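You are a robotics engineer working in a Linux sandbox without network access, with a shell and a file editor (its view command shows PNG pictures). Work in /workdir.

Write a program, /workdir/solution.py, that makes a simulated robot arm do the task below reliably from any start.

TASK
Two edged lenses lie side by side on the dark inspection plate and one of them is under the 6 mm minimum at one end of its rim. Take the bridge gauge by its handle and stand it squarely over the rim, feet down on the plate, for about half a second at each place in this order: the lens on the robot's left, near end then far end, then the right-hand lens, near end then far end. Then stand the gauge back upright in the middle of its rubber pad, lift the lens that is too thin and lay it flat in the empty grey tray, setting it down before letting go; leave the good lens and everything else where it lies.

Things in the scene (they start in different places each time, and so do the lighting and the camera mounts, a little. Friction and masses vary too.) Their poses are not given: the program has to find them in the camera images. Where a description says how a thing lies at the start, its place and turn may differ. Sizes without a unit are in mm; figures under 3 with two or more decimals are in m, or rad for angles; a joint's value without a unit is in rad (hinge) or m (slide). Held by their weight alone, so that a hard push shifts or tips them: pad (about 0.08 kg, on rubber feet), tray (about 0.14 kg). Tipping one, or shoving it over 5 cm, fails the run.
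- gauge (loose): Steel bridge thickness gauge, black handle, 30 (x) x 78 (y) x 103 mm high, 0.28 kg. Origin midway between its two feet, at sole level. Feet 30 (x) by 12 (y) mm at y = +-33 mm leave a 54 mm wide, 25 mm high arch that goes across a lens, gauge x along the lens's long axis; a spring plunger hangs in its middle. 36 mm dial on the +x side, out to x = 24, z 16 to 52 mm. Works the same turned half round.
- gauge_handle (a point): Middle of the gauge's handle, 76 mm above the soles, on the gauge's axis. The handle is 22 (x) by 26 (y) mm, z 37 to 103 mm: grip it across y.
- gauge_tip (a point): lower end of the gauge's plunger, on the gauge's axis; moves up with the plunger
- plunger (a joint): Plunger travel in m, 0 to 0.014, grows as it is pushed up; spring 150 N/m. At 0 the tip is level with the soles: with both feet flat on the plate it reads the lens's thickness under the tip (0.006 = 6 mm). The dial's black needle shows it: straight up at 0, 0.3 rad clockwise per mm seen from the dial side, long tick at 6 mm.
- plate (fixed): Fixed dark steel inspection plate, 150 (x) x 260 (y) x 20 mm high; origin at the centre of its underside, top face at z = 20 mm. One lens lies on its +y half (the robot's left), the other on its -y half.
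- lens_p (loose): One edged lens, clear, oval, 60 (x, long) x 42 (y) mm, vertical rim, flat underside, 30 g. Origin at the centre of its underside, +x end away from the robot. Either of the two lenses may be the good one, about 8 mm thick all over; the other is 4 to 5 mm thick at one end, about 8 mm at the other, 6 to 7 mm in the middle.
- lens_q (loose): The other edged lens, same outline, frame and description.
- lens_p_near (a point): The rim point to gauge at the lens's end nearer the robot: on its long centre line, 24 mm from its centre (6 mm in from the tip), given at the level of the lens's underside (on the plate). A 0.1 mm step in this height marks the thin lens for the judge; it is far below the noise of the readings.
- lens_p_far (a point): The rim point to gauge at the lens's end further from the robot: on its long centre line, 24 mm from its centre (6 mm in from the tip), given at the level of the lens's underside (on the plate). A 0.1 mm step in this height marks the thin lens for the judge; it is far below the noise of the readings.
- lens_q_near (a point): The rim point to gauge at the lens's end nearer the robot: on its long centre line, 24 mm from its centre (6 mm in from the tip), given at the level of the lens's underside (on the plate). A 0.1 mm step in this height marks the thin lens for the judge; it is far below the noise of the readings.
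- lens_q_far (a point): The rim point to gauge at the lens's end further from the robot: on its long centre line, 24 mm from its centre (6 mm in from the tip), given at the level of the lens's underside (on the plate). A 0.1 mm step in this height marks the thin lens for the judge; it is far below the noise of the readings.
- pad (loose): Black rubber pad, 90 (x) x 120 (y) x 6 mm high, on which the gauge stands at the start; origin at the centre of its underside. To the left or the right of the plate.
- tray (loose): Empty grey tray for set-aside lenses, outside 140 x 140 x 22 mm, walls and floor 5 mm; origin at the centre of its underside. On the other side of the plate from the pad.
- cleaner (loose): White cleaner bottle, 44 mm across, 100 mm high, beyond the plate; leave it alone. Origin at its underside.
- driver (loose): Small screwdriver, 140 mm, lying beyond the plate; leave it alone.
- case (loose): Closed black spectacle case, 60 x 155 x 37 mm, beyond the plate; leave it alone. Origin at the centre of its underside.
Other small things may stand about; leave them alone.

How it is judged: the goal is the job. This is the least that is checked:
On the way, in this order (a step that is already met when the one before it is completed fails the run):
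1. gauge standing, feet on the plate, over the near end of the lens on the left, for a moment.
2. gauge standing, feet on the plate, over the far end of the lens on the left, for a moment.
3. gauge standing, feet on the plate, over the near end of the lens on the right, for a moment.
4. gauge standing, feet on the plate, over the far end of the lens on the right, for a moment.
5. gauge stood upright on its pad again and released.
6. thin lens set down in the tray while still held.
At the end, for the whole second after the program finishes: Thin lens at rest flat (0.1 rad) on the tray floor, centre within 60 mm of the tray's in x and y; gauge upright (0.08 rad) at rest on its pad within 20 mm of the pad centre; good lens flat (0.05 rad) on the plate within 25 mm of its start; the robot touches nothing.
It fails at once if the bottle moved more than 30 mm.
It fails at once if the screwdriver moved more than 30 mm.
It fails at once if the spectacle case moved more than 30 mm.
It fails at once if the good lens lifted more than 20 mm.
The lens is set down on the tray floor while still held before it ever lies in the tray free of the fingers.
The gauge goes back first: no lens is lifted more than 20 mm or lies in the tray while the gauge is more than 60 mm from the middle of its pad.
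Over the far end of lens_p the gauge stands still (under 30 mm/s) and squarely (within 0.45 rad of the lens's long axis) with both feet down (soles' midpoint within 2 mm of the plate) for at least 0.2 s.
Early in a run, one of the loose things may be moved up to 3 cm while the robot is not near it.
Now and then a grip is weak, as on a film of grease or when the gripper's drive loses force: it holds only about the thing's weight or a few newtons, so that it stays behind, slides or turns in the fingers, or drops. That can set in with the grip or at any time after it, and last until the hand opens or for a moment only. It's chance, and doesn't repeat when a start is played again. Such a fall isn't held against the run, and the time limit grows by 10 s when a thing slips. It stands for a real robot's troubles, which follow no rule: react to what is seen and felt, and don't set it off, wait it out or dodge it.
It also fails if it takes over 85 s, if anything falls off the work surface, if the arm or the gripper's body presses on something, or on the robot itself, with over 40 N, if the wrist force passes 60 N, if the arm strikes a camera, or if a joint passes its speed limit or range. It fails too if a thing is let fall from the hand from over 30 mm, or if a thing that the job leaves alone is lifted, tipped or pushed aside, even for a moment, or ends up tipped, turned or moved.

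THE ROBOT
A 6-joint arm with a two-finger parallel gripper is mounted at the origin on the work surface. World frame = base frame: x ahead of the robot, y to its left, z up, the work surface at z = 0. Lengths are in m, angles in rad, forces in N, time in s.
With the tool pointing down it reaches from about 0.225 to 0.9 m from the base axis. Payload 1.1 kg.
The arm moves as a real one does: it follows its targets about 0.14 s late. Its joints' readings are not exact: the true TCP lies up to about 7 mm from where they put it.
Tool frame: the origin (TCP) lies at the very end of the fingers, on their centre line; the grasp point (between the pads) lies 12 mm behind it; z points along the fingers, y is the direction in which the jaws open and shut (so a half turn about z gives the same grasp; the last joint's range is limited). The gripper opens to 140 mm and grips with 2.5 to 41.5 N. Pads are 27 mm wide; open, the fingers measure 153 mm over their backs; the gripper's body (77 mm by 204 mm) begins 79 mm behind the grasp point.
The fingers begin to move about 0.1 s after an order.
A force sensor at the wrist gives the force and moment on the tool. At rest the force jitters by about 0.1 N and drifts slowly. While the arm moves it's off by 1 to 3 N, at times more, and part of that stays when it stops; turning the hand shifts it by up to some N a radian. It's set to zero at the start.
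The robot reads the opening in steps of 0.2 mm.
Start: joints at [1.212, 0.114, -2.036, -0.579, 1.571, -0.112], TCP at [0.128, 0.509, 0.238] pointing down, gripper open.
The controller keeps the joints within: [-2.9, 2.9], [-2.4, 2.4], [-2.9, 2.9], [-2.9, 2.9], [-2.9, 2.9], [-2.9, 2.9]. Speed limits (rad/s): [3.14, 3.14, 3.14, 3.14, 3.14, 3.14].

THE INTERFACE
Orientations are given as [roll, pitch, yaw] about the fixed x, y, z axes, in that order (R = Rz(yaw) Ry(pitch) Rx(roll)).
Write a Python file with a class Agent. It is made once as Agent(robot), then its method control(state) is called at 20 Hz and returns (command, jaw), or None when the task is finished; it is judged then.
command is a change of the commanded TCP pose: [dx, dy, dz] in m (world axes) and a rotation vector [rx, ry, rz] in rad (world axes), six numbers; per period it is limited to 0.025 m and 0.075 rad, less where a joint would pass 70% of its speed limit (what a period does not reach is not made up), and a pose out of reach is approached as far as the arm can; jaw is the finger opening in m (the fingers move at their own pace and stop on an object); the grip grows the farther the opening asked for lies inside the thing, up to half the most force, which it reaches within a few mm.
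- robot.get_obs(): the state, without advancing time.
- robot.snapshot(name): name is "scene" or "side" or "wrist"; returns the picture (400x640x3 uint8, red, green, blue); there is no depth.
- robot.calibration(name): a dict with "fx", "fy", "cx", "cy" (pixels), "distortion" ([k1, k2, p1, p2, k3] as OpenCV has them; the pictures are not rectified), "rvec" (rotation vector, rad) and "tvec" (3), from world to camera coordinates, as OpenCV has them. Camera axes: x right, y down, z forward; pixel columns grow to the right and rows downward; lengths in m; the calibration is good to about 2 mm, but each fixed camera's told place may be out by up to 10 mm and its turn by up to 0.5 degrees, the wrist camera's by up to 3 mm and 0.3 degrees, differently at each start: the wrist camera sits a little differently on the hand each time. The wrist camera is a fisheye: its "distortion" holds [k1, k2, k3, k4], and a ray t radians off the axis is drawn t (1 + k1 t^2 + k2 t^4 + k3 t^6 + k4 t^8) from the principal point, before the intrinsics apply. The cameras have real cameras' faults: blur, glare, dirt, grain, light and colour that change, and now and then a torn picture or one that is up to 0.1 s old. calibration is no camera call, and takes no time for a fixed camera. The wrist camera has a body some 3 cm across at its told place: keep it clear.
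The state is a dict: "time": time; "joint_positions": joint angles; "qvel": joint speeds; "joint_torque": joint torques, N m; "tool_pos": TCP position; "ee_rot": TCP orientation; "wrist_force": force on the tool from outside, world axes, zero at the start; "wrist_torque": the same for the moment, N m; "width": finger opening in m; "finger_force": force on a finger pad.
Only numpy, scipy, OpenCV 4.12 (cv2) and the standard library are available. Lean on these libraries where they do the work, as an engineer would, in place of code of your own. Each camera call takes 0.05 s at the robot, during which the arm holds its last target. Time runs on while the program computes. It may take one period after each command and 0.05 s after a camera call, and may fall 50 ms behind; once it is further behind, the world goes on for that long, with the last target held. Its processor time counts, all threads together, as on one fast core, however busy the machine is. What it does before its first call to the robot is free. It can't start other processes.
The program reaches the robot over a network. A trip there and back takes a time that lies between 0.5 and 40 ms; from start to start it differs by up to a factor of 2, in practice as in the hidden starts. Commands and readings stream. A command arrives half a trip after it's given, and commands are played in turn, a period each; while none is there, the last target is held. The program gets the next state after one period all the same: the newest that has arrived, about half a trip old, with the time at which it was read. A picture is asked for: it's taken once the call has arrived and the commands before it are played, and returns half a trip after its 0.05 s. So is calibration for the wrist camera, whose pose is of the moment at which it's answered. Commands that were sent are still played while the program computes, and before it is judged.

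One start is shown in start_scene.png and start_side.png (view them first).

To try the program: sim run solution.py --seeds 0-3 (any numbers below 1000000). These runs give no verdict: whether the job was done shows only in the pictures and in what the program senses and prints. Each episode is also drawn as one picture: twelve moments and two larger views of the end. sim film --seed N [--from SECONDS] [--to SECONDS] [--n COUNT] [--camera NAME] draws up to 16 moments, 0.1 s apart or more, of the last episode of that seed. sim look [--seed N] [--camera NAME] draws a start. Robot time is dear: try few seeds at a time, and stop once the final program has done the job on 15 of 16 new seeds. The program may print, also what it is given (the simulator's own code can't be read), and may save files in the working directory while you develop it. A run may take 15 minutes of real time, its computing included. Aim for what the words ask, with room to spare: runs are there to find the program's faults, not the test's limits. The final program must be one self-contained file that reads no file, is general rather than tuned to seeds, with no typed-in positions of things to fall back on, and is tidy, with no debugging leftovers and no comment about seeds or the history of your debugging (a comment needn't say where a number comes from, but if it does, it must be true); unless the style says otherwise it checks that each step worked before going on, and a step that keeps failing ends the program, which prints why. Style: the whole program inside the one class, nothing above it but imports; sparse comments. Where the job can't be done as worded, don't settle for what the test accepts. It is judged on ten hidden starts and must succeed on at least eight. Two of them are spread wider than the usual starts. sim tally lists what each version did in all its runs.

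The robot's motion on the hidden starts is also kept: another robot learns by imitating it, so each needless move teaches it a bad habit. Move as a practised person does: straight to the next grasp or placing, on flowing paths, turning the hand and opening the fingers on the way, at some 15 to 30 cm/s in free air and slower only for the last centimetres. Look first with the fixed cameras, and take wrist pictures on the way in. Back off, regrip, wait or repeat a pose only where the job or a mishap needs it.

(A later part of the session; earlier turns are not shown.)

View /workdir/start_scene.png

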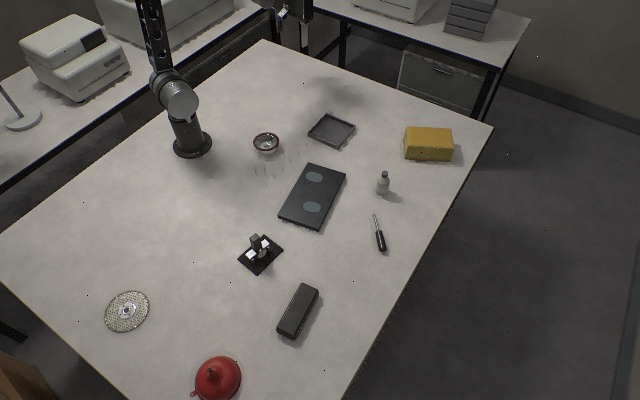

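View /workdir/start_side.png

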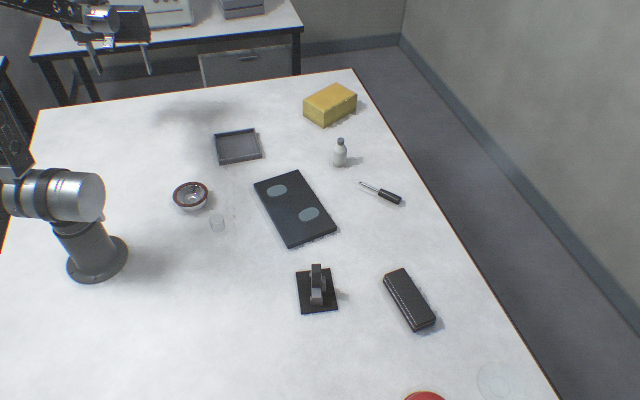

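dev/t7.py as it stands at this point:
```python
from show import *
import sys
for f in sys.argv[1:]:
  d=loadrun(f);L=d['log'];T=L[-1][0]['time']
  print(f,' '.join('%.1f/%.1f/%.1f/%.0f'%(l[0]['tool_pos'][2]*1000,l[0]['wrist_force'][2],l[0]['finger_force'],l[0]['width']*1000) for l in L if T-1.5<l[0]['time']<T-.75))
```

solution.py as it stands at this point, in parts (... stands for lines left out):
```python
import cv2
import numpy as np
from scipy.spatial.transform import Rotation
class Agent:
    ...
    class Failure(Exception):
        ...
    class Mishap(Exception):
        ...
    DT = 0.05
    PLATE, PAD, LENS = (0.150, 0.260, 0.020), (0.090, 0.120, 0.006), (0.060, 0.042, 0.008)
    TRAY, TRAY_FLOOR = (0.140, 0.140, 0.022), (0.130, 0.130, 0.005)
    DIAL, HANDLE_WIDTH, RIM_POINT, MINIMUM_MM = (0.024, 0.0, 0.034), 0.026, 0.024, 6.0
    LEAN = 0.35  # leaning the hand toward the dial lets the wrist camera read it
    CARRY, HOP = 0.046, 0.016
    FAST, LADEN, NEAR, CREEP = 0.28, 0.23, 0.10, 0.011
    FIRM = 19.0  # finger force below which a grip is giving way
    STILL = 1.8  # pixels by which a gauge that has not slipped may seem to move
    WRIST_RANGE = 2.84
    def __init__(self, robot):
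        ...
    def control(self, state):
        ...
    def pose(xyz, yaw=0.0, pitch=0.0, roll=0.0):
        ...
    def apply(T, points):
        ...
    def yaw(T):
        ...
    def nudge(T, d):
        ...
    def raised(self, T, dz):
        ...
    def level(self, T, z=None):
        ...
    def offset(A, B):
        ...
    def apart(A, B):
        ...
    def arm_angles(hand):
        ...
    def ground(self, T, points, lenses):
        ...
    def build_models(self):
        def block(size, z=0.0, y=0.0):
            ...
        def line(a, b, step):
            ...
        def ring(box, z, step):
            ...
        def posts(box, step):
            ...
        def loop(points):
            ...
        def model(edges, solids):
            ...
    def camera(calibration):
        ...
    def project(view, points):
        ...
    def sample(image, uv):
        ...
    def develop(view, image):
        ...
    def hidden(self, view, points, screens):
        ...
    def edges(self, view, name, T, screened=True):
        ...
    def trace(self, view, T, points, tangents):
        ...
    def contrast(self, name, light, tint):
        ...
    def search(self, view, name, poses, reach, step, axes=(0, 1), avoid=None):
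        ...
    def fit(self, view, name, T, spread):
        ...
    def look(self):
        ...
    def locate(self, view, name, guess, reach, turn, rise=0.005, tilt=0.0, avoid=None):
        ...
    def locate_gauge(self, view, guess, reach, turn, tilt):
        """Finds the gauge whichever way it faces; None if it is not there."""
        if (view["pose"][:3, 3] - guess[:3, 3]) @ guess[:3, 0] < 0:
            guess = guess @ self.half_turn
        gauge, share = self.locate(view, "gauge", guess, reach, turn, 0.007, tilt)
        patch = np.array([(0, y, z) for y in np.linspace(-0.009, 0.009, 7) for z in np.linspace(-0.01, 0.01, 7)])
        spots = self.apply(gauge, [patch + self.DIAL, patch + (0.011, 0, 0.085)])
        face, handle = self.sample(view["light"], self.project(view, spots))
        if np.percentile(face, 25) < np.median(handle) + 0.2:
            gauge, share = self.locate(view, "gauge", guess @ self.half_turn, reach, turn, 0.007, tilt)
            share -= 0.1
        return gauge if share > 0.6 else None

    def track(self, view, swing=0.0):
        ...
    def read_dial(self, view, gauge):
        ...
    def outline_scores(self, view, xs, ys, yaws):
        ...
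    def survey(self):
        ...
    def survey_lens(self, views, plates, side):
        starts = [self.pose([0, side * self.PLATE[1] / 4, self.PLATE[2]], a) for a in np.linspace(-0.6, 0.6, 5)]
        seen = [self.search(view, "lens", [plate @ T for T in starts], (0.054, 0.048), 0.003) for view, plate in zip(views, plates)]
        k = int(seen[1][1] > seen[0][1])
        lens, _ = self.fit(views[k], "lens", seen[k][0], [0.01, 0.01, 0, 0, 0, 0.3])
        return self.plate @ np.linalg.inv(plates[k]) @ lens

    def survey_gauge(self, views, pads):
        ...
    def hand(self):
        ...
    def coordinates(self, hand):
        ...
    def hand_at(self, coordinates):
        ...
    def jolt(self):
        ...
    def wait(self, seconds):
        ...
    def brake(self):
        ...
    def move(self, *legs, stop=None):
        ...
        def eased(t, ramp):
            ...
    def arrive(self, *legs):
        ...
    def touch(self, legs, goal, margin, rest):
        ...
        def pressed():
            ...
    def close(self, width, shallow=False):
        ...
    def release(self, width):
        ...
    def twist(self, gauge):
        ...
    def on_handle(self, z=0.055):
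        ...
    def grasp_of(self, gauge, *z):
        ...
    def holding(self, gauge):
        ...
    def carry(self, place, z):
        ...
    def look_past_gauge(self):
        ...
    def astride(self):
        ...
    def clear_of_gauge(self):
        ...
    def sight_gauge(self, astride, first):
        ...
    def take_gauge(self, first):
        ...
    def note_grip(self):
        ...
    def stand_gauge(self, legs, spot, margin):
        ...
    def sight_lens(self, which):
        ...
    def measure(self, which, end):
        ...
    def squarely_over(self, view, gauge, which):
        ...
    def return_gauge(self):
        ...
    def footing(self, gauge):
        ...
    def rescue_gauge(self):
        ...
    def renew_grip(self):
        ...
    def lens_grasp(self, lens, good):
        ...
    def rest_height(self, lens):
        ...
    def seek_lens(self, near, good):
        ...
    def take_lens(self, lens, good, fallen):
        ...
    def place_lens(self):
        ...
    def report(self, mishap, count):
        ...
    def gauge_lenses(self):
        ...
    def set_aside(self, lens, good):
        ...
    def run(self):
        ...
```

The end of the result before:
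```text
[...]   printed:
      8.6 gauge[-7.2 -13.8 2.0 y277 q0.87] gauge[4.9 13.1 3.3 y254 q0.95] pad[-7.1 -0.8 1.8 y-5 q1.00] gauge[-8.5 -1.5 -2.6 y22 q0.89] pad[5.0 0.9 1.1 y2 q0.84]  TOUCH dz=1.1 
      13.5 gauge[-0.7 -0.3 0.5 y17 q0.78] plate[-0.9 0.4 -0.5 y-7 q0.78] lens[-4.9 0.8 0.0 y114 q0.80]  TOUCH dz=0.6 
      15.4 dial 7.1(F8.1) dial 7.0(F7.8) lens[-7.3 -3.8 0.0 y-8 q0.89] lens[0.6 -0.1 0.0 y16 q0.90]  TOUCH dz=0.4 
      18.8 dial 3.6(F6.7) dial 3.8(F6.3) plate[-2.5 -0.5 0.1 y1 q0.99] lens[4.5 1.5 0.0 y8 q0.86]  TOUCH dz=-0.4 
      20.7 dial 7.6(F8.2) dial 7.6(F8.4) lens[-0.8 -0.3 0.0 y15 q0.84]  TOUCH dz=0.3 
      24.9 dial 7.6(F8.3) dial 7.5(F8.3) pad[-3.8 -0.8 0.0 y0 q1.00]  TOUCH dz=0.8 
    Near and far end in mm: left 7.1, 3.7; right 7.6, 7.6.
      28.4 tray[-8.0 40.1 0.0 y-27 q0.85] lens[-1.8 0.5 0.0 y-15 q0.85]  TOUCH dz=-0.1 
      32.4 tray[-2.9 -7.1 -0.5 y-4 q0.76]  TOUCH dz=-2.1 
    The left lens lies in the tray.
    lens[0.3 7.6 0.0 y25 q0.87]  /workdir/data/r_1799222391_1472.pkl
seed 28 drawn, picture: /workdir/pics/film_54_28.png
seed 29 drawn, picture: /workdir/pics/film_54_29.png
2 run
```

```bash
cd /workdir/dev && python3 t7.py 1471 1472
```

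View /workdir/pics/film_54_29.png

```text
1471 13.0/0.3/20.7/41 12.7/0.5/20.7/41 12.3/0.1/20.7/41 11.8/0.1/20.7/41 11.2/0.2/20.7/41 10.6/0.1/20.7/41 10.2/4.2/20.8/41 10.2/6.4/20.9/41 10.2/7.0/20.9/41 10.2/7.1/20.9/41 10.2/4.9/20.9/41 10.2/4.3/20.8/41 10.2/3.9/20.8/41 9.9/0.5/0.0/42
1472 11.7/-0.0/20.7/41 11.1/0.4/20.7/41 10.4/0.4/20.8/41 9.8/-0.1/20.7/41 9.2/0.1/20.7/41 8.6/2.0/20.8/41 8.5/6.6/20.8/41 8.4/10.5/20.8/41 8.4/11.6/20.7/41 8.4/11.0/20.8/41 8.4/9.6/20.8/41 8.4/8.7/20.8/41 8.4/8.8/20.8/41 8.3/2.7/1.0/43
```

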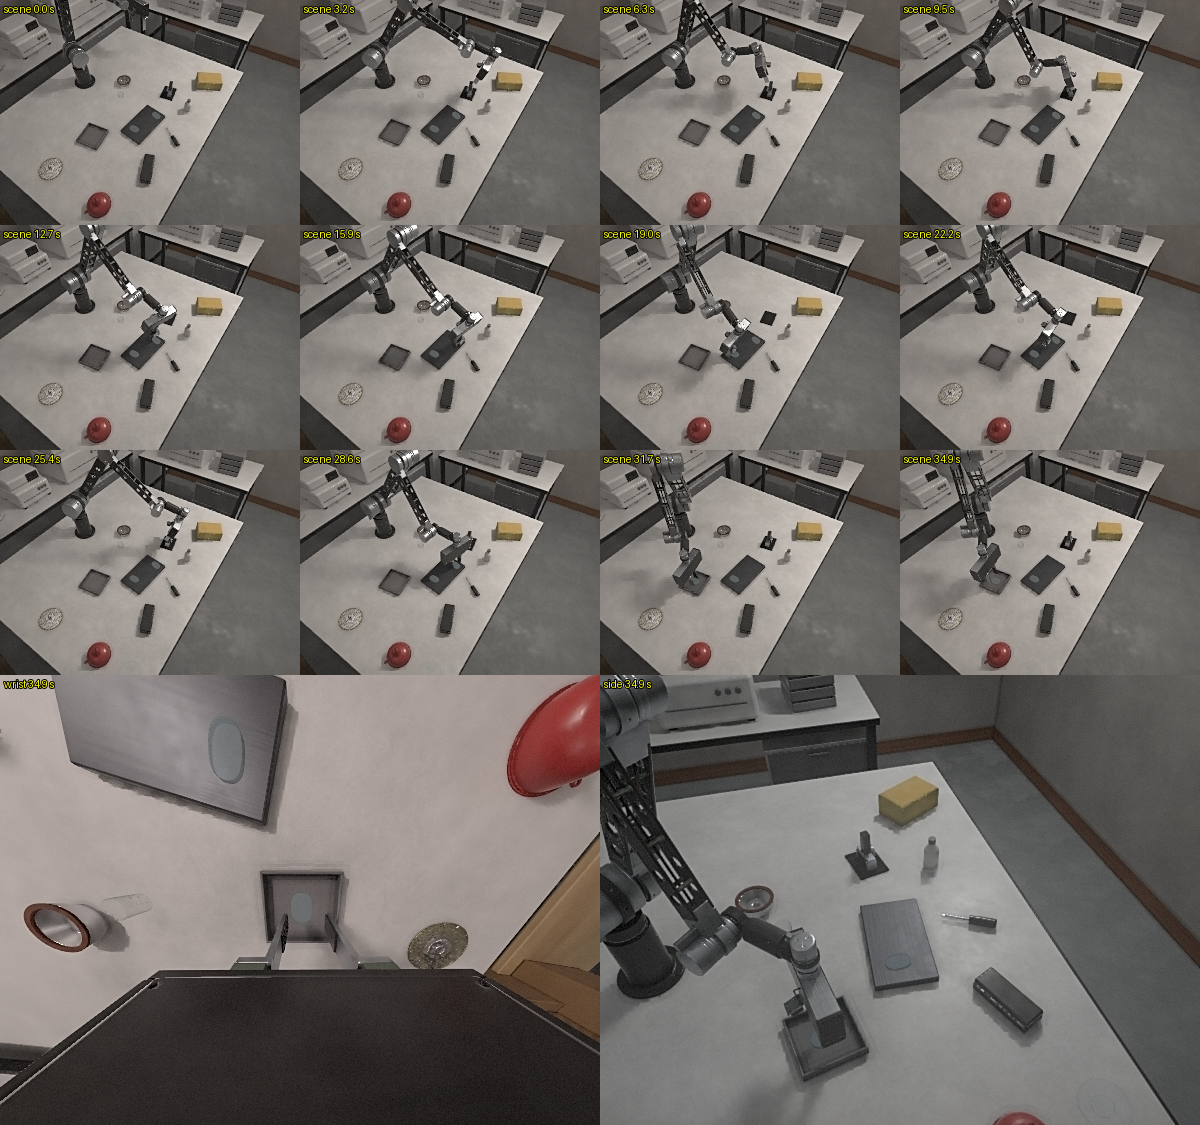

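```bash
cd /workdir && python3 - <<'E'
s=open('solution.py').read()
old='''        seen = [self.search(view, "lens", [plate @ T for T in starts], (0.054, 0.048), 0.003) for view, plate in zip(views, plates)]
'''
new='''        seen = [self.search(view, "lens", [plate @ T for T in starts], (0.054, 0.048), 0.003)
                for view, plate in zip(views, plates)]
'''
assert old in s
open('solution.py','w').write(s.replace(old,new))
E
md5sum solution.py; sim run solution.py --seeds 100-103
```

```text
c3ef85efeb68ecf0a215ea68d0e7b8da  solution.py
seed 100: ran (22.12 s, 1.09 s of it while the program computed)
  peaks (forces smoothed over 0.04 s; joint_speed as a share of its limit): {'wrist_N': 0.97, 'joint_speed': 0.41}
  printed:
    Stopped at 20.6 s: the gauge cannot be gripped.
seed 101: ran (29.42 s, 0.29 s of it while the program computed)
  peaks (forces smoothed over 0.04 s; joint_speed as a share of its limit): {'wrist_N': 20.36, 'joint_speed': 0.23}
  printed:
    Near and far end in mm: left 7.1, 3.6; right 7.6, 7.5.
    The left lens lies in the tray.
seed 102: ran (31.51 s, 0.31 s of it while the program computed)
  peaks (forces smoothed over 0.04 s; joint_speed as a share of its limit): {'wrist_N': 12.51, 'joint_speed': 0.3}
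  printed:
    Near and far end in mm: left 6.7, 3.4; right 7.4, 7.6.
    The left lens lies in the tray.
seed 103: ran (31.72 s, 0.3 s of it while the program computed)
  peaks (forces smoothed over 0.04 s; joint_speed as a share of its limit): {'wrist_N': 24.24, 'joint_speed': 0.26}
  printed:
    Near and far end in mm: left 7.6, 7.5; right 7.0, 3.6.
    The right lens lies in the tray.
seed 100 drawn, picture: /workdir/pics/film_58_100.png
seed 101 drawn, picture: /workdir/pics/film_58_101.png
seed 102 drawn, picture: /workdir/pics/film_58_102.png
seed 103 drawn, picture: /workdir/pics/film_58_103.png
4 run
```

View /workdir/pics/film_58_100.png

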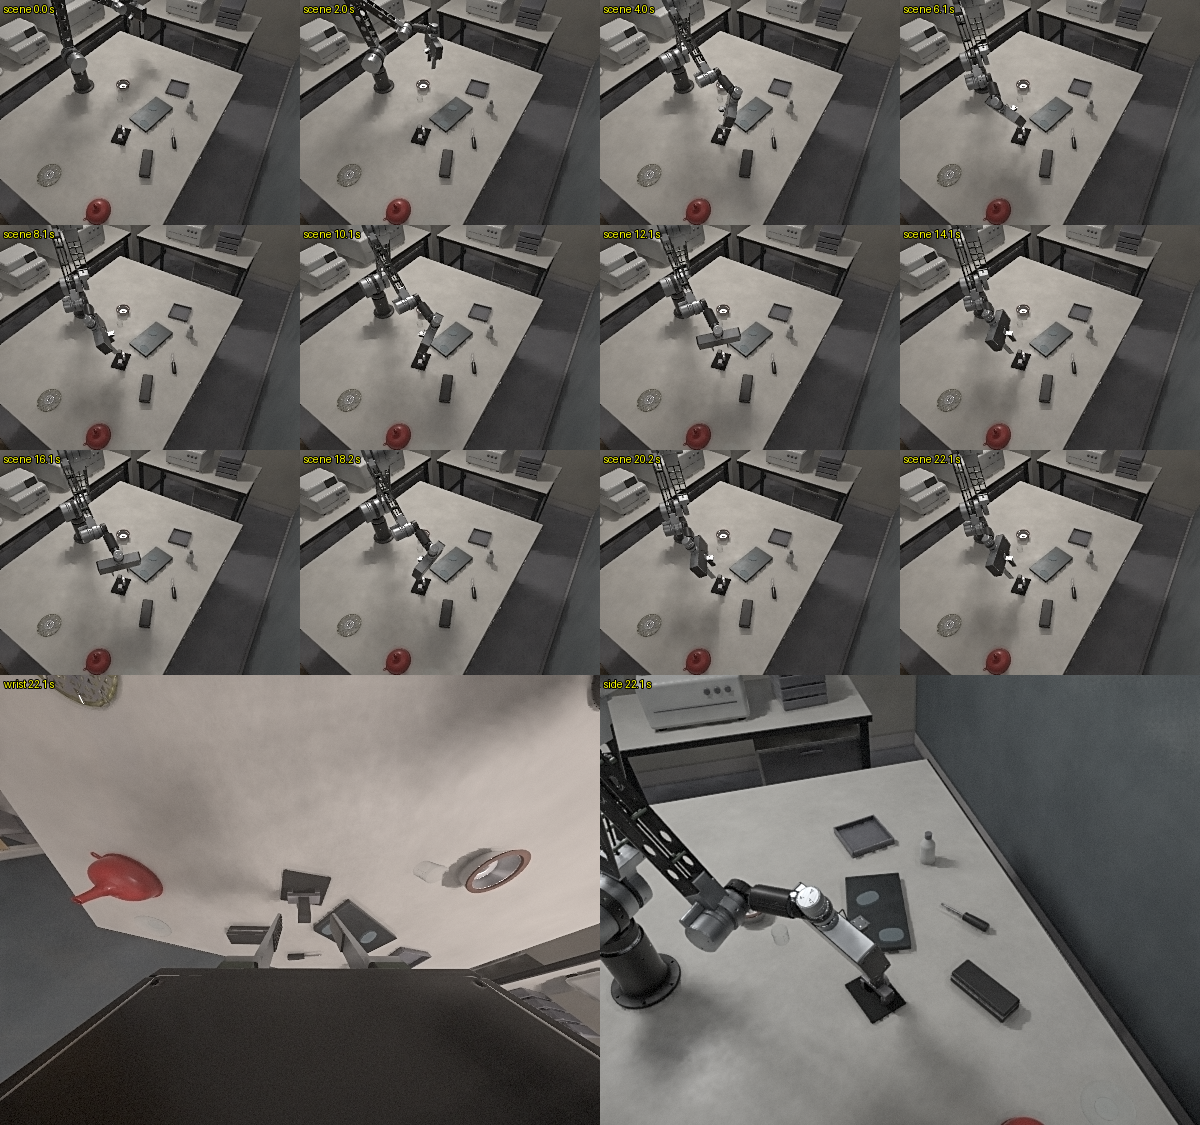

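```bash
cd /workdir && sim run dev/rec.py --seeds 100; cat dev/show.py; ls data | wc -l; du -sh data
```

```text
seed 100: ran (22.15 s, 1.12 s of it while the program computed)
  peaks (forces smoothed over 0.04 s; joint_speed as a share of its limit): {'wrist_N': 0.97, 'joint_speed': 0.41}
  printed:
    Stopped at 20.6 s: the gauge cannot be gripped.
    gauge[-3.7 -3.7 -0.2 y-55 q0.85] gauge[1.2 3.6 1.6 y-38 q0.86] pad[-1.7 -2.6 0.7 y-23 q0.95] gauge[-7.8 -0.6 -0.1 y14 q0.81] gauge[7.7 0.6 -0.1 y10 q0.92] pad[6.4 2.0 0.6 y9 q0.97] gauge[-9.6 0.1 -1.2 y-21 q0.91] gauge[7.2 -0.0 0.3 y-12 q0.87] pad[-6.8 -1.4 -0.5 y-5 q0.95] gauge[-8.8 0.1 -0.2 y3 q0.78] gauge[7.9 -0.1 0.4 y4 q0.91] pad[6.8 1.2 0.8 y4 q1.00] gauge[-9.3 0.3 -1.7 y-21 q0.90] gauge[6.7 -0.2 0.3 y-5 q0.84] pad[-6.9 -1.2 -1.2 y-3 q0.97] gauge[-7.8 0.2 0.5 y10 q0.82] gauge[7.8 -0.3 0.4 y11 q0.91] pad[6.9 1.2 1.0 y3 q0.99]  /workdir/data/r_1799222472_12282.pkl
seed 100 drawn, picture: /workdir/pics/film_59_100.png
1 run
from vis import *
def loadrun(f):
    if not f.endswith('.pkl'): f=glob.glob('/workdir/data/r_*%s.pkl'%f)[-1]
    return pickle.load(open(f,'rb'))
def views(d,ids=None,k=3,box=(220,90,220,200),nc=3,name='z.png',dots=True):
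    ims=[]
    for i,v in enumerate(d['views']):
        if ids is not None and i not in ids: continue
        v=dict(v);v['screens']=v['screens'][:1]
        im=draw(v,[(f[1],f[3]) for f in d['fits'] if f[0]==i and dots],box,k)
        cv2.putText(im,'%d t=%.1f'%(i,v['t']),(5,20),0,.7,(255,255,0),2);ims.append(im)
    save(name,grid(ims,nc))
def plot(d,t0=0,t1=99,name='p.png'):
    L=[l for l in d['log'] if t0<=l[0]['time']<=t1]
    t=np.array([l[0]['time'] for l in L]);P=np.array([l[0]['tool_pos'] for l in L]);C=np.array([l[1][:3,3] for l in L])
    rows=[('z',np.c_[P[:,2],C[:,2]].clip(0,.15)),('speed',np.r_[0,np.linalg.norm(np.diff(P,axis=0),axis=1)/np.maximum(np.diff(t),1e-3)][:,None]),('F',np.array([l[0]['wrist_force'] for l in L]).clip(-8,12)),
      ('M',np.array([l[0]['wrist_torque'] for l in L]).clip(-1.5,1.5)),('w/ff',np.array([[l[0]['width']*1000,l[0]['finger_force']] for l in L]).clip(0,80))]
    ims=[];W=1900;H=260
    for n,Y in rows:
        im=np.full((H,W,3),255,np.uint8);lo,hi=Y.min(),Y.max()+1e-9
        X=((t-t[0])/(t[-1]-t[0])*(W-70)+60).astype(int);f=lambda y:(H-10-(y-lo)/(hi-lo)*(H-20)).astype(int)
        for s in range(int(t[0])+1,int(t[-1])+1):
            x=int((s-t[0])/(t[-1]-t[0])*(W-70)+60);cv2.line(im,(x,0),(x,H),(220,)*3);cv2.putText(im,str(s),(x,H-2),0,.4,(0,0,0))
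        for y in np.linspace(lo,hi,6): cv2.line(im,(50,int(f(y))),(W,int(f(y))),(220,)*3);cv2.putText(im,'%.3f'%y,(0,int(f(y))+4),0,.4,(0,0,0))
        for j in range(Y.shape[1]): cv2.polylines(im,[np.c_[X,f(Y[:,j])].astype(np.int32)],False,[(255,0,0),(0,160,0),(0,0,255)][j],1,cv2.LINE_AA)
        cv2.putText(im,n,(70,15),0,.6,(0,0,0));ims.append(im)
    save(name,np.vstack(ims))
55
739M	data
```

```bash
cd /workdir/dev && cat vis.py; python3 -c "
from show import *
d=loadrun('12282');views(d,k=4,box=(250,150,150,130),dots=False)"
```

View /workdir/pics/z.png

```text
from common import *
import sys,time; sys.path.insert(0,'/workdir')
from solution import Agent
A=Agent(None)
def mkview(s):
    v=A.develop(A.camera(s[2]),s[1]); st=s[3]
    H=A.pose(st['tool_pos'],*st['ee_rot'][::-1]); v['screens']=[]; v['img']=s[1]; return v
def draw(v,items,box=None,k=5):
    pts=[A.project(v,A.apply(T,A.edges(v,n,T)[0])) for n,T in items]
    if box is None:
        al=np.vstack(pts);c=(al.min(0)+al.max(0))/2; h=360//k
        box=(int(np.clip(c[0]-h,0,640-2*h)),int(np.clip(c[1]-h,0,400-2*h)),2*h,2*h)
    x,y,w,h=box
    im=v['img'][y:y+h,x:x+w].astype(np.float32); im=(255*(im/im.max())**.6).astype(np.uint8)
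    im=cv2.resize(im,None,fx=k,fy=k,interpolation=cv2.INTER_CUBIC)
    for p in pts:
        for u in p: cv2.circle(im,tuple(np.round((u-(x,y)+.5)*k-.5).astype(int).tolist()),1,(255,0,0),-1)
    return im
def fmt(T): return np.r_[T[:3,3]*1000,Ro.from_matrix(T[:3,:3]).as_euler('xyz')*100].round(1)
if __name__=='__main__':
  np.set_printoptions(suppress=True)
  ims=[]
  for f in sorted(glob.glob('../data/p1_*')):
    log,sh=pickle.load(open(f,'rb'));_,plate,tray,pad=sh[0]
    for s in sh[1:4]:
        t0=time.time();v=mkview(s);t1=time.time()
        G,sc=A.search(v,'gauge',[A.pose([*pad[:2],.006],pad[2]+d) for d in np.arange(-.4,.41,.1)],.05,.0025);t2=time.time()
        G,q=A.fit(v,'gauge',G,[.01,.01,.004,.005,.005,.2]);t3=time.time()
        v['screens'].append((G,A.models['gauge']['solids']))
        P,sp=A.search(v,'pad',[A.pose([*pad[:2],0],pad[2]+d) for d in np.arange(-.2,.21,.05)],.05,.0025)
        P,qp=A.fit(v,'pad',P,[.01,.01,.004,.005,.005,.2]);v['screens'].pop()
        print(s[0],fmt(G),round(sc,2),round(q,2),fmt(P),round(sp,2),round(qp,2),np.round([t1-t0,t2-t1,t3-t2],3))
        if s[0]!='g200': ims.append(draw(v,[('gauge',G),('pad',P)]))
    for s in sh[4:6]:
        v=mkview(s)
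        P,sp=A.search(v,'plate',[A.pose([*plate[:2],0],plate[2]+d) for d in np.arange(-.1,.11,.025)],.03,.0025)
        P,qp=A.fit(v,'plate',P,[.01,.01,.004,.005,.005,.2]);it=[('plate',P)];print(fmt(P),sp,qp)
        for sg in (1,-1):
            L,sl=A.search(v,'lens',[P@A.pose([0,sg*.065,.02],d) for d in np.arange(-.6,.61,.15)],.055,.002)
            L,ql=A.fit(v,'lens',L,[.01,.01,0,0,0,.3]);it.append(('lens',L));print('  ',fmt(L),sl,ql)
        ims.append(draw(v,it,k=3))
  save('z.png',grid(ims,2)[:1440]);save('z2.png',grid(ims,2)[1440:])
```

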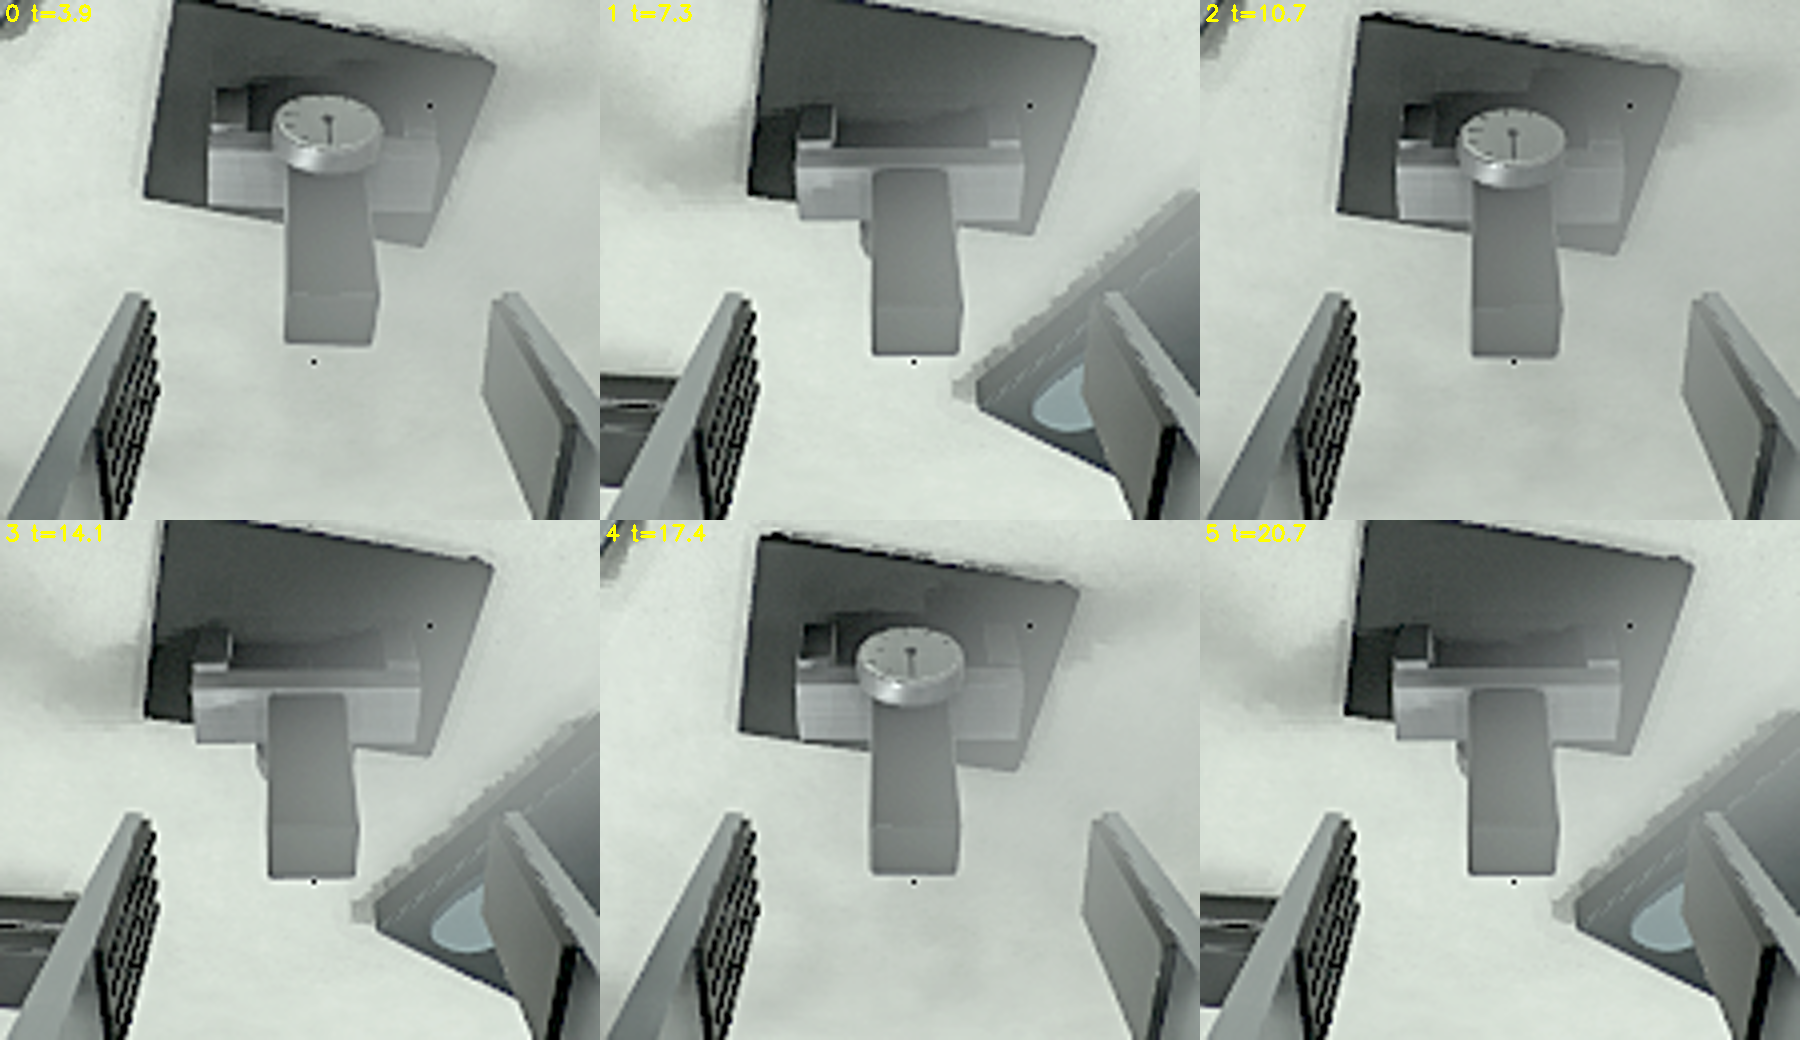

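```bash
cd /workdir/dev && cat > t8.py <<'E'
from show import *
import os
rows=[];ims=[]
for f in sorted(glob.glob('/workdir/data/r_*.pkl')):
    d=pickle.load(open(f,'rb'))
    for i,v in enumerate(d['views']):
        if v['width']<0.045: continue
        fs=[x for x in d['fits'] if x[0]==i and x[1]=='gauge']
        if not fs: continue
        g=fs[0][3]
        if (v['pose'][:3,3]-g[:3,3])@g[:3,0]<0 or fs[0][4]<.5: continue
        view=A.develop(dict(v),v['img'])
        patch=np.array([(0,y,z) for y in np.linspace(-0.009,0.009,7) for z in np.linspace(-0.01,0.01,7)])
        face,handle=A.sample(view['light'],A.project(view,A.apply(g,[patch+A.DIAL,patch+(0.011,0,0.085)])))
        a=np.linspace(-1.2,1.2,13)+np.pi
        sp=np.c_[0*a,np.sin(a),np.cos(a)]
        ins,out=A.sample(view['light'],A.project(view,A.apply(g,[A.DIAL+r*sp for r in (0.011,0.024)])))
        r=(np.percentile(face,25)-np.median(handle),np.median(ins-out),np.percentile(ins-out,25),np.percentile(face,25)-np.median(out))
        rows.append((r,os.path.basename(f),i,fs[0][4],v,g))
rows.sort(key=lambda r:r[0][1])
for k,r in enumerate(rows): print(k,np.round(r[0],2),r[1],r[2],round(r[3],2),round(r[4]['t'],1))
ims=[]
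for k,r in enumerate(rows[:36]):
    v=dict(r[4]);v['screens']=[]
    c=A.project(v,A.apply(r[5],[A.DIAL]))[0].astype(int)
    im=draw(v,[],(int(np.clip(c[0]-50,0,540)),int(np.clip(c[1]-35,0,320)),100,80),3);cv2.putText(im,'%d %.2f'%(k,r[0][1]),(5,20),0,.7,(255,255,0),2);ims.append(im)
save('z.png',grid(ims,6))
E
python3 t8.py
```

View /workdir/pics/z.png

```text
0 [ 0.35 -0.23 -0.26 -0.23] r_1799221616_1543.pkl 5 0.9 10.7
1 [ 0.56 -0.22 -0.27 -0.23] r_1799221111_12057.pkl 8 0.79 18.9
2 [ 0.42 -0.18 -0.25 -0.24] r_1799221111_12057.pkl 21 0.91 31.1
3 [-0.14 -0.14 -0.17 -0.2 ] r_1799221111_12057.pkl 1 0.77 5.4
4 [-1.06 -0.11 -0.19 -0.74] r_1799221113_12055.pkl 0 0.8 4.2
5 [-0.15 -0.09 -0.18 -0.16] r_1799221341_20196.pkl 0 0.82 2.6
6 [-0.69 -0.04 -0.11 -0.13] r_1799222472_12282.pkl 3 0.78 14.1
7 [-0.69 -0.02 -0.12 -0.13] r_1799222472_12282.pkl 5 0.82 20.7
8 [-0.69 -0.   -0.09 -0.12] r_1799222472_12282.pkl 1 0.81 7.3
9 [ 0.28  0.04 -0.2  -0.04] r_1799222259_29808.pkl 6 0.89 7.7
10 [-0.48  0.06 -0.03 -0.09] r_1799222391_1472.pkl 0 0.87 3.0
11 [0.52 0.06 0.02 0.12] r_1799221837_11734.pkl 7 0.84 9.4
12 [1.32 0.13 0.09 0.12] r_1799221759_7251.pkl 20 0.9 25.4
13 [1.06 0.18 0.12 0.17] r_1799221113_12055.pkl 17 0.85 27.3
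14 [1.06 0.18 0.1  0.14] r_1799221113_12055.pkl 27 0.85 35.8
15 [0.22 0.27 0.22 0.27] r_1799221885_16463.pkl 4 0.77 7.6
16 [1.22 0.37 0.3  0.32] r_1799221759_7252.pkl 4 0.88 8.2
17 [1.21 0.44 0.42 0.38] r_1799221828_11733.pkl 4 0.87 8.6
18 [0.31 0.45 0.42 0.43] r_1799221616_1543.pkl 18 0.84 25.2
19 [0.25 0.45 0.41 0.42] r_1799221885_16463.pkl 22 0.82 23.7
20 [0.39 0.57 0.52 0.55] r_1799221616_1543.pkl 0 0.91 4.5
21 [0.39 0.57 0.52 0.55] r_1799221885_16463.pkl 0 0.91 4.5
22 [0.59 0.58 0.52 0.53] r_1799221111_12057.pkl 27 0.85 38.6
23 [0.54 0.58 0.51 0.52] r_1799221341_20196.pkl 15 0.88 26.1
24 [0.38 0.69 0.66 0.69] r_1799222130_21094.pkl 5 0.88 5.5
25 [0.43 0.69 0.63 0.68] r_1799222130_21094.pkl 0 0.88 2.6
26 [0.43 0.69 0.63 0.68] r_1799222170_26145.pkl 0 0.88 2.6
27 [0.44 0.69 0.64 0.67] r_1799221607_1599.pkl 0 0.88 2.6
28 [0.44 0.7  0.64 0.68] r_1799222259_29808.pkl 0 0.88 2.6
29 [0.65 0.79 0.63 0.72] r_1799221341_20196.pkl 1 0.88 6.0
30 [0.92 0.95 0.93 0.9 ] r_1799221111_12057.pkl 3 0.88 12.4
31 [0.6  0.98 0.77 0.92] r_1799221111_12057.pkl 0 0.86 2.4
32 [0.17 0.98 0.7  0.96] r_1799222472_12282.pkl 4 0.9 17.4
33 [0.84 1.   0.81 0.96] r_1799221341_20196.pkl 2 0.78 9.1
34 [1.08 1.   0.97 0.99] r_1799221893_16462.pkl 15 0.77 14.2
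35 [0.19 1.01 0.7  0.97] r_1799222472_12282.pkl 2 0.91 10.7
36 [0.9  1.01 0.98 1.  ] r_1799222389_1471.pkl 19 0.84 21.4
37 [0.15 1.02 0.78 0.95] r_1799222472_12282.pkl 0 0.85 3.9
38 [0.82 1.06 1.03 1.04] r_1799222389_1471.pkl 0 0.91 4.3
39 [1.07 1.12 1.1  1.13] r_1799221828_11733.pkl 17 0.81 21.7
40 [1.08 1.12 1.08 1.16] r_1799221759_7252.pkl 21 0.84 23.7
41 [0.74 1.2  1.14 1.17] r_1799221108_12054.pkl 3 0.96 8.5
42 [1.08 1.22 0.39 1.16] r_1799221828_11733.pkl 10 0.92 13.8
43 [0.69 1.23 1.18 1.19] r_1799220673_9408.pkl 0 0.88 2.2
44 [0.61 1.24 1.19 1.22] r_1799221108_12054.pkl 0 0.88 4.4
45 [0.92 1.25 0.89 1.24] r_1799221837_11734.pkl 13 0.89 15.5
46 [1.61 1.3  1.27 1.32] r_1799221759_7251.pkl 4 0.81 9.7
47 [1.14 1.31 1.26 1.3 ] r_1799221837_11734.pkl 20 0.92 23.4
48 [0.68 1.34 1.24 1.36] r_1799221108_12054.pkl 16 0.88 23.0
49 [0.73 1.39 1.29 1.42] r_1799222391_1472.pkl 2 0.78 8.9
50 [1.06 1.41 1.38 1.42] r_1799222259_29808.pkl 25 0.86 24.1
51 [1.1  1.43 1.41 1.44] r_1799222170_26145.pkl 20 0.87 20.2
52 [1.08 1.44 1.42 1.44] r_1799221607_1599.pkl 13 0.85 20.4
53 [1.08 1.45 1.44 1.45] r_1799222130_21094.pkl 25 0.85 22.6
54 [0.81 1.45 1.12 1.42] r_1799221759_7252.pkl 0 0.9 2.8
55 [1.06 1.45 1.41 1.43] r_1799222132_21092.pkl 5 0.82 5.0
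56 [0.79 1.46 1.1  1.41] r_1799221572_30147.pkl 0 0.91 2.8
57 [1.12 1.49 1.48 1.49] r_1799221837_11734.pkl 31 0.84 34.2
58 [1.12 1.5  1.43 1.49] r_1799222132_21092.pkl 24 0.8 21.8
59 [1.3  1.51 1.45 1.47] r_1799221113_12055.pkl 33 0.74 42.2
60 [0.71 1.51 1.19 1.51] r_1799221893_16462.pkl 4 0.83 5.6
61 [1.02 1.51 1.47 1.48] r_1799221574_30144.pkl 0 0.9 2.2
62 [1.21 1.51 1.46 1.52] r_1799221572_30147.pkl 13 0.85 18.6
63 [1.12 1.52 1.49 1.53] r_1799222253_29807.pkl 19 0.87 19.2
64 [1.14 1.52 1.5  1.52] r_1799221574_30144.pkl 13 0.86 19.6
65 [1.02 1.52 1.48 1.48] r_1799221837_11734.pkl 0 0.9 2.2
66 [1.02 1.53 1.48 1.49] r_1799222132_21092.pkl 0 0.91 2.2
67 [1.2  1.53 1.49 1.49] r_1799221759_7252.pkl 25 0.84 28.0
68 [1.19 1.53 1.52 1.5 ] r_1799221828_11733.pkl 27 0.82 32.0
69 [1.02 1.53 1.49 1.5 ] r_1799222253_29807.pkl 0 0.91 2.2
70 [0.82 1.55 1.53 1.56] r_1799222391_1472.pkl 1 0.88 6.0
71 [0.81 1.56 1.15 1.54] r_1799221828_11733.pkl 0 0.91 2.8
72 [1.09 1.58 1.49 1.6 ] r_1799222391_1472.pkl 22 0.85 25.1
73 [1.31 1.58 1.52 1.55] r_1799221339_20193.pkl 16 0.8 23.1
74 [0.72 1.59 1.42 1.51] r_1799222173_26147.pkl 0 0.9 2.4
75 [0.74 1.6  1.42 1.51] r_1799221572_30146.pkl 0 0.9 2.4
76 [0.72 1.61 1.42 1.52] r_1799221893_16462.pkl 0 0.91 2.4
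77 [0.86 1.71 1.65 1.71] r_1799220673_9407.pkl 0 0.91 4.4
78 [1.   1.77 1.74 1.73] r_1799221096_12053.pkl 0 0.85 4.5
79 [1.19 1.8  1.77 1.82] r_1799221334_20194.pkl 13 0.83 19.3
80 [1.36 1.82 1.76 1.82] r_1799221573_30145.pkl 13 0.79 20.5
81 [1.37 1.86 1.83 1.88] r_1799221759_7251.pkl 24 0.83 29.5
82 [1.13 1.9  1.88 1.88] r_1799221334_20194.pkl 0 0.89 2.2
83 [1.13 1.9  1.88 1.88] r_1799221515_28582.pkl 0 0.89 2.2
84 [1.13 1.91 1.89 1.89] r_1799221434_27082.pkl 0 0.89 2.2
85 [0.95 1.92 1.86 1.9 ] r_1799221113_12055.pkl 2 0.91 11.2
86 [1.15 1.94 1.9  1.86] r_1799221096_12053.pkl 15 0.78 22.2
87 [1.3  1.97 1.92 1.94] r_1799221759_7251.pkl 0 0.95 4.1
88 [0.89 1.98 1.78 1.99] r_1799222173_26147.pkl 20 0.87 19.3
89 [1.3  1.99 1.96 1.95] r_1799221573_30145.pkl 0 0.93 4.1
90 [0.86 2.   1.78 2.05] r_1799221572_30146.pkl 13 0.85 19.5
91 [0.86 2.   1.7  2.03] r_1799221893_16462.pkl 28 0.89 27.2
92 [1.04 2.   1.99 2.  ] r_1799221339_20193.pkl 3 0.88 7.1
93 [1.51 2.01 1.95 2.01] r_1799221335_20198.pkl 13 0.8 20.5
94 [1.24 2.02 1.94 1.97] r_1799221335_20198.pkl 0 0.9 4.2
95 [1.05 2.03 2.02 2.  ] r_1799221339_20193.pkl 0 0.94 4.8
```

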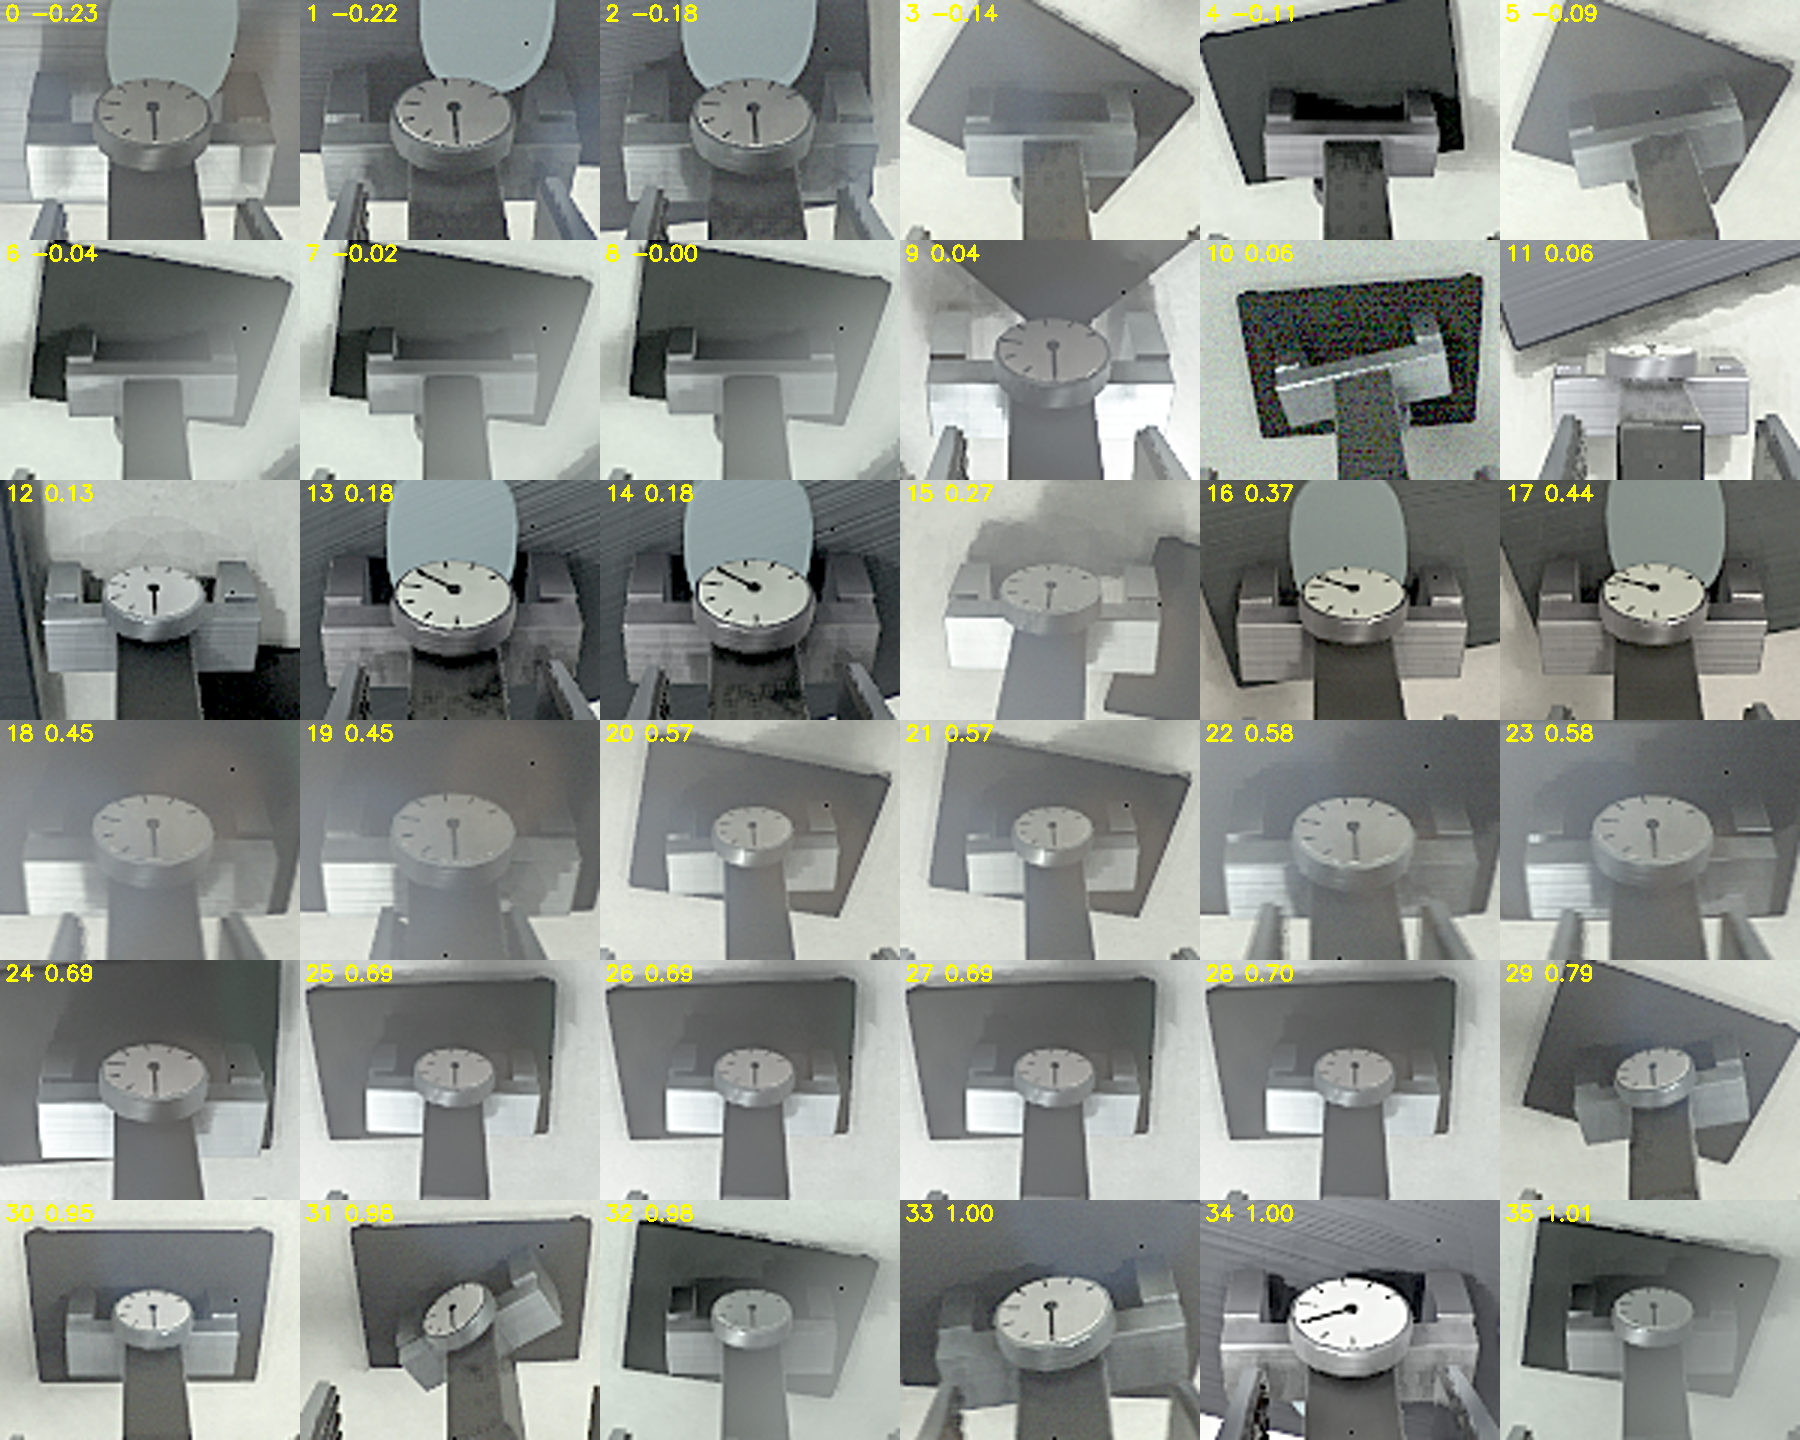

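```bash
cd /workdir && python3 - <<'E'
s=open('solution.py').read()
old='''        spots = self.apply(gauge, [patch + self.DIAL, patch + (0.011, 0, 0.085)])
        face, handle = self.sample(view["light"], self.project(view, spots))
        if np.percentile(face, 25) < np.median(handle) + 0.2:
'''
new='''        spots = [patch + self.DIAL, patch + (0.011, 0, 0.085), patch * (1, 1, 0.2) + self.DIAL - (0, 0, 0.025)]
        face, handle, ground = self.sample(view["light"], self.project(view, self.apply(gauge, spots)))
        if np.percentile(face, 25) < min(np.median(handle), np.median(ground)) + 0.1:
'''
assert old in s
open('solution.py','w').write(s.replace(old,new))
E
cd dev && cat > t9.py <<'E'
from show import *
import os
out=[]
for f in sorted(glob.glob('/workdir/data/r_*.pkl')):
    d=pickle.load(open(f,'rb'))
    for i,v in enumerate(d['views']):
        if v['width']<0.045: continue
        fs=[x for x in d['fits'] if x[0]==i and x[1]=='gauge']
        if not fs: continue
        g=fs[0][3]
        if (v['pose'][:3,3]-g[:3,3])@g[:3,0]<0 or fs[0][4]<.5: continue
        view=A.develop(dict(v),v['img'])
        patch=np.array([(0,y,z) for y in np.linspace(-0.009,0.009,7) for z in np.linspace(-0.01,0.01,7)])
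        spots = [patch + A.DIAL, patch + (0.011, 0, 0.085), patch * (1, 1, 0.2) + A.DIAL - (0, 0, 0.025)]
        face, handle, ground = A.sample(view["light"], A.project(view, A.apply(g, spots)))
        out.append((round(float(np.percentile(face, 25)-min(np.median(handle), np.median(ground))),2),f[-10:],i))
print(sorted(out)[:20])
E
python3 t9.py; cd ..; sim run dev/rec.py --seeds 100
```

```text
[(-0.83, '_12055.pkl', 0), (-0.17, '1_1472.pkl', 0), (-0.15, '_20196.pkl', 0), (-0.14, '_12057.pkl', 1), (-0.12, '_12282.pkl', 1), (-0.12, '_12282.pkl', 3), (-0.12, '_12282.pkl', 5), (0.24, '_16463.pkl', 4), (0.35, '6_1543.pkl', 5), (0.35, '_29808.pkl', 6), (0.42, '_12057.pkl', 21), (0.43, '6_1543.pkl', 18), (0.43, '_16463.pkl', 22), (0.52, '_11734.pkl', 7), (0.54, '_20196.pkl', 15), (0.56, '_12057.pkl', 8), (0.57, '6_1543.pkl', 0), (0.57, '_16463.pkl', 0), (0.59, '_12057.pkl', 27), (0.65, '_20196.pkl', 1)]
seed 100: ran (28.87 s, 0.28 s of it while the program computed)
  peaks (forces smoothed over 0.04 s; joint_speed as a share of its limit): {'wrist_N': 15.98, 'joint_speed': 0.33}
  printed:
      8.7 gauge[-3.7 -3.7 -0.2 y-55 q0.85] pad[-1.7 -2.6 0.7 y-23 q0.95] plate[1.4 -1.4 0.7 y1 q1.00] lens[-3.0 -0.1 0.0 y-54 q0.94]  TOUCH dz=0.5 
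      10.6 dial 7.6(F6.4) dial 7.6(F7.0) lens[-4.9 -3.9 -0.0 y155 q0.82] lens[-0.1 0.4 0.0 y-10 q0.98]  TOUCH dz=0.3 
      13.8 dial 7.6(F6.4) dial 7.6(F6.3) plate[0.5 1.0 -0.7 y-0 q0.99] lens[0.7 1.2 0.0 y-66 q0.86]  TOUCH dz=0.8 
      15.8 dial 6.9(F6.2) dial 6.9(F6.1) lens[1.5 0.4 0.0 y-6 q0.88]  TOUCH dz=0.3 
      19.1 dial 3.8(F7.1) dial 3.6(F7.2) pad[-1.1 0.7 -0.1 y4 q0.97]  TOUCH dz=1.5 
    Near and far end in mm: left 7.6, 7.6; right 6.9, 3.7.
      22.4 tray[18.2 20.3 0.0 y-18 q0.95] lens[-2.5 0.7 0.0 y24 q0.87]  TOUCH dz=0.5 
      26.4 tray[-8.1 -5.2 -2.6 y0 q1.00]  TOUCH dz=1.2 
    The right lens lies in the tray.
    lens[-0.3 4.5 0.0 y-2 q0.89]  /workdir/data/r_1799222545_13182.pkl
seed 100 drawn, picture: /workdir/pics/film_60_100.png
1 run
```

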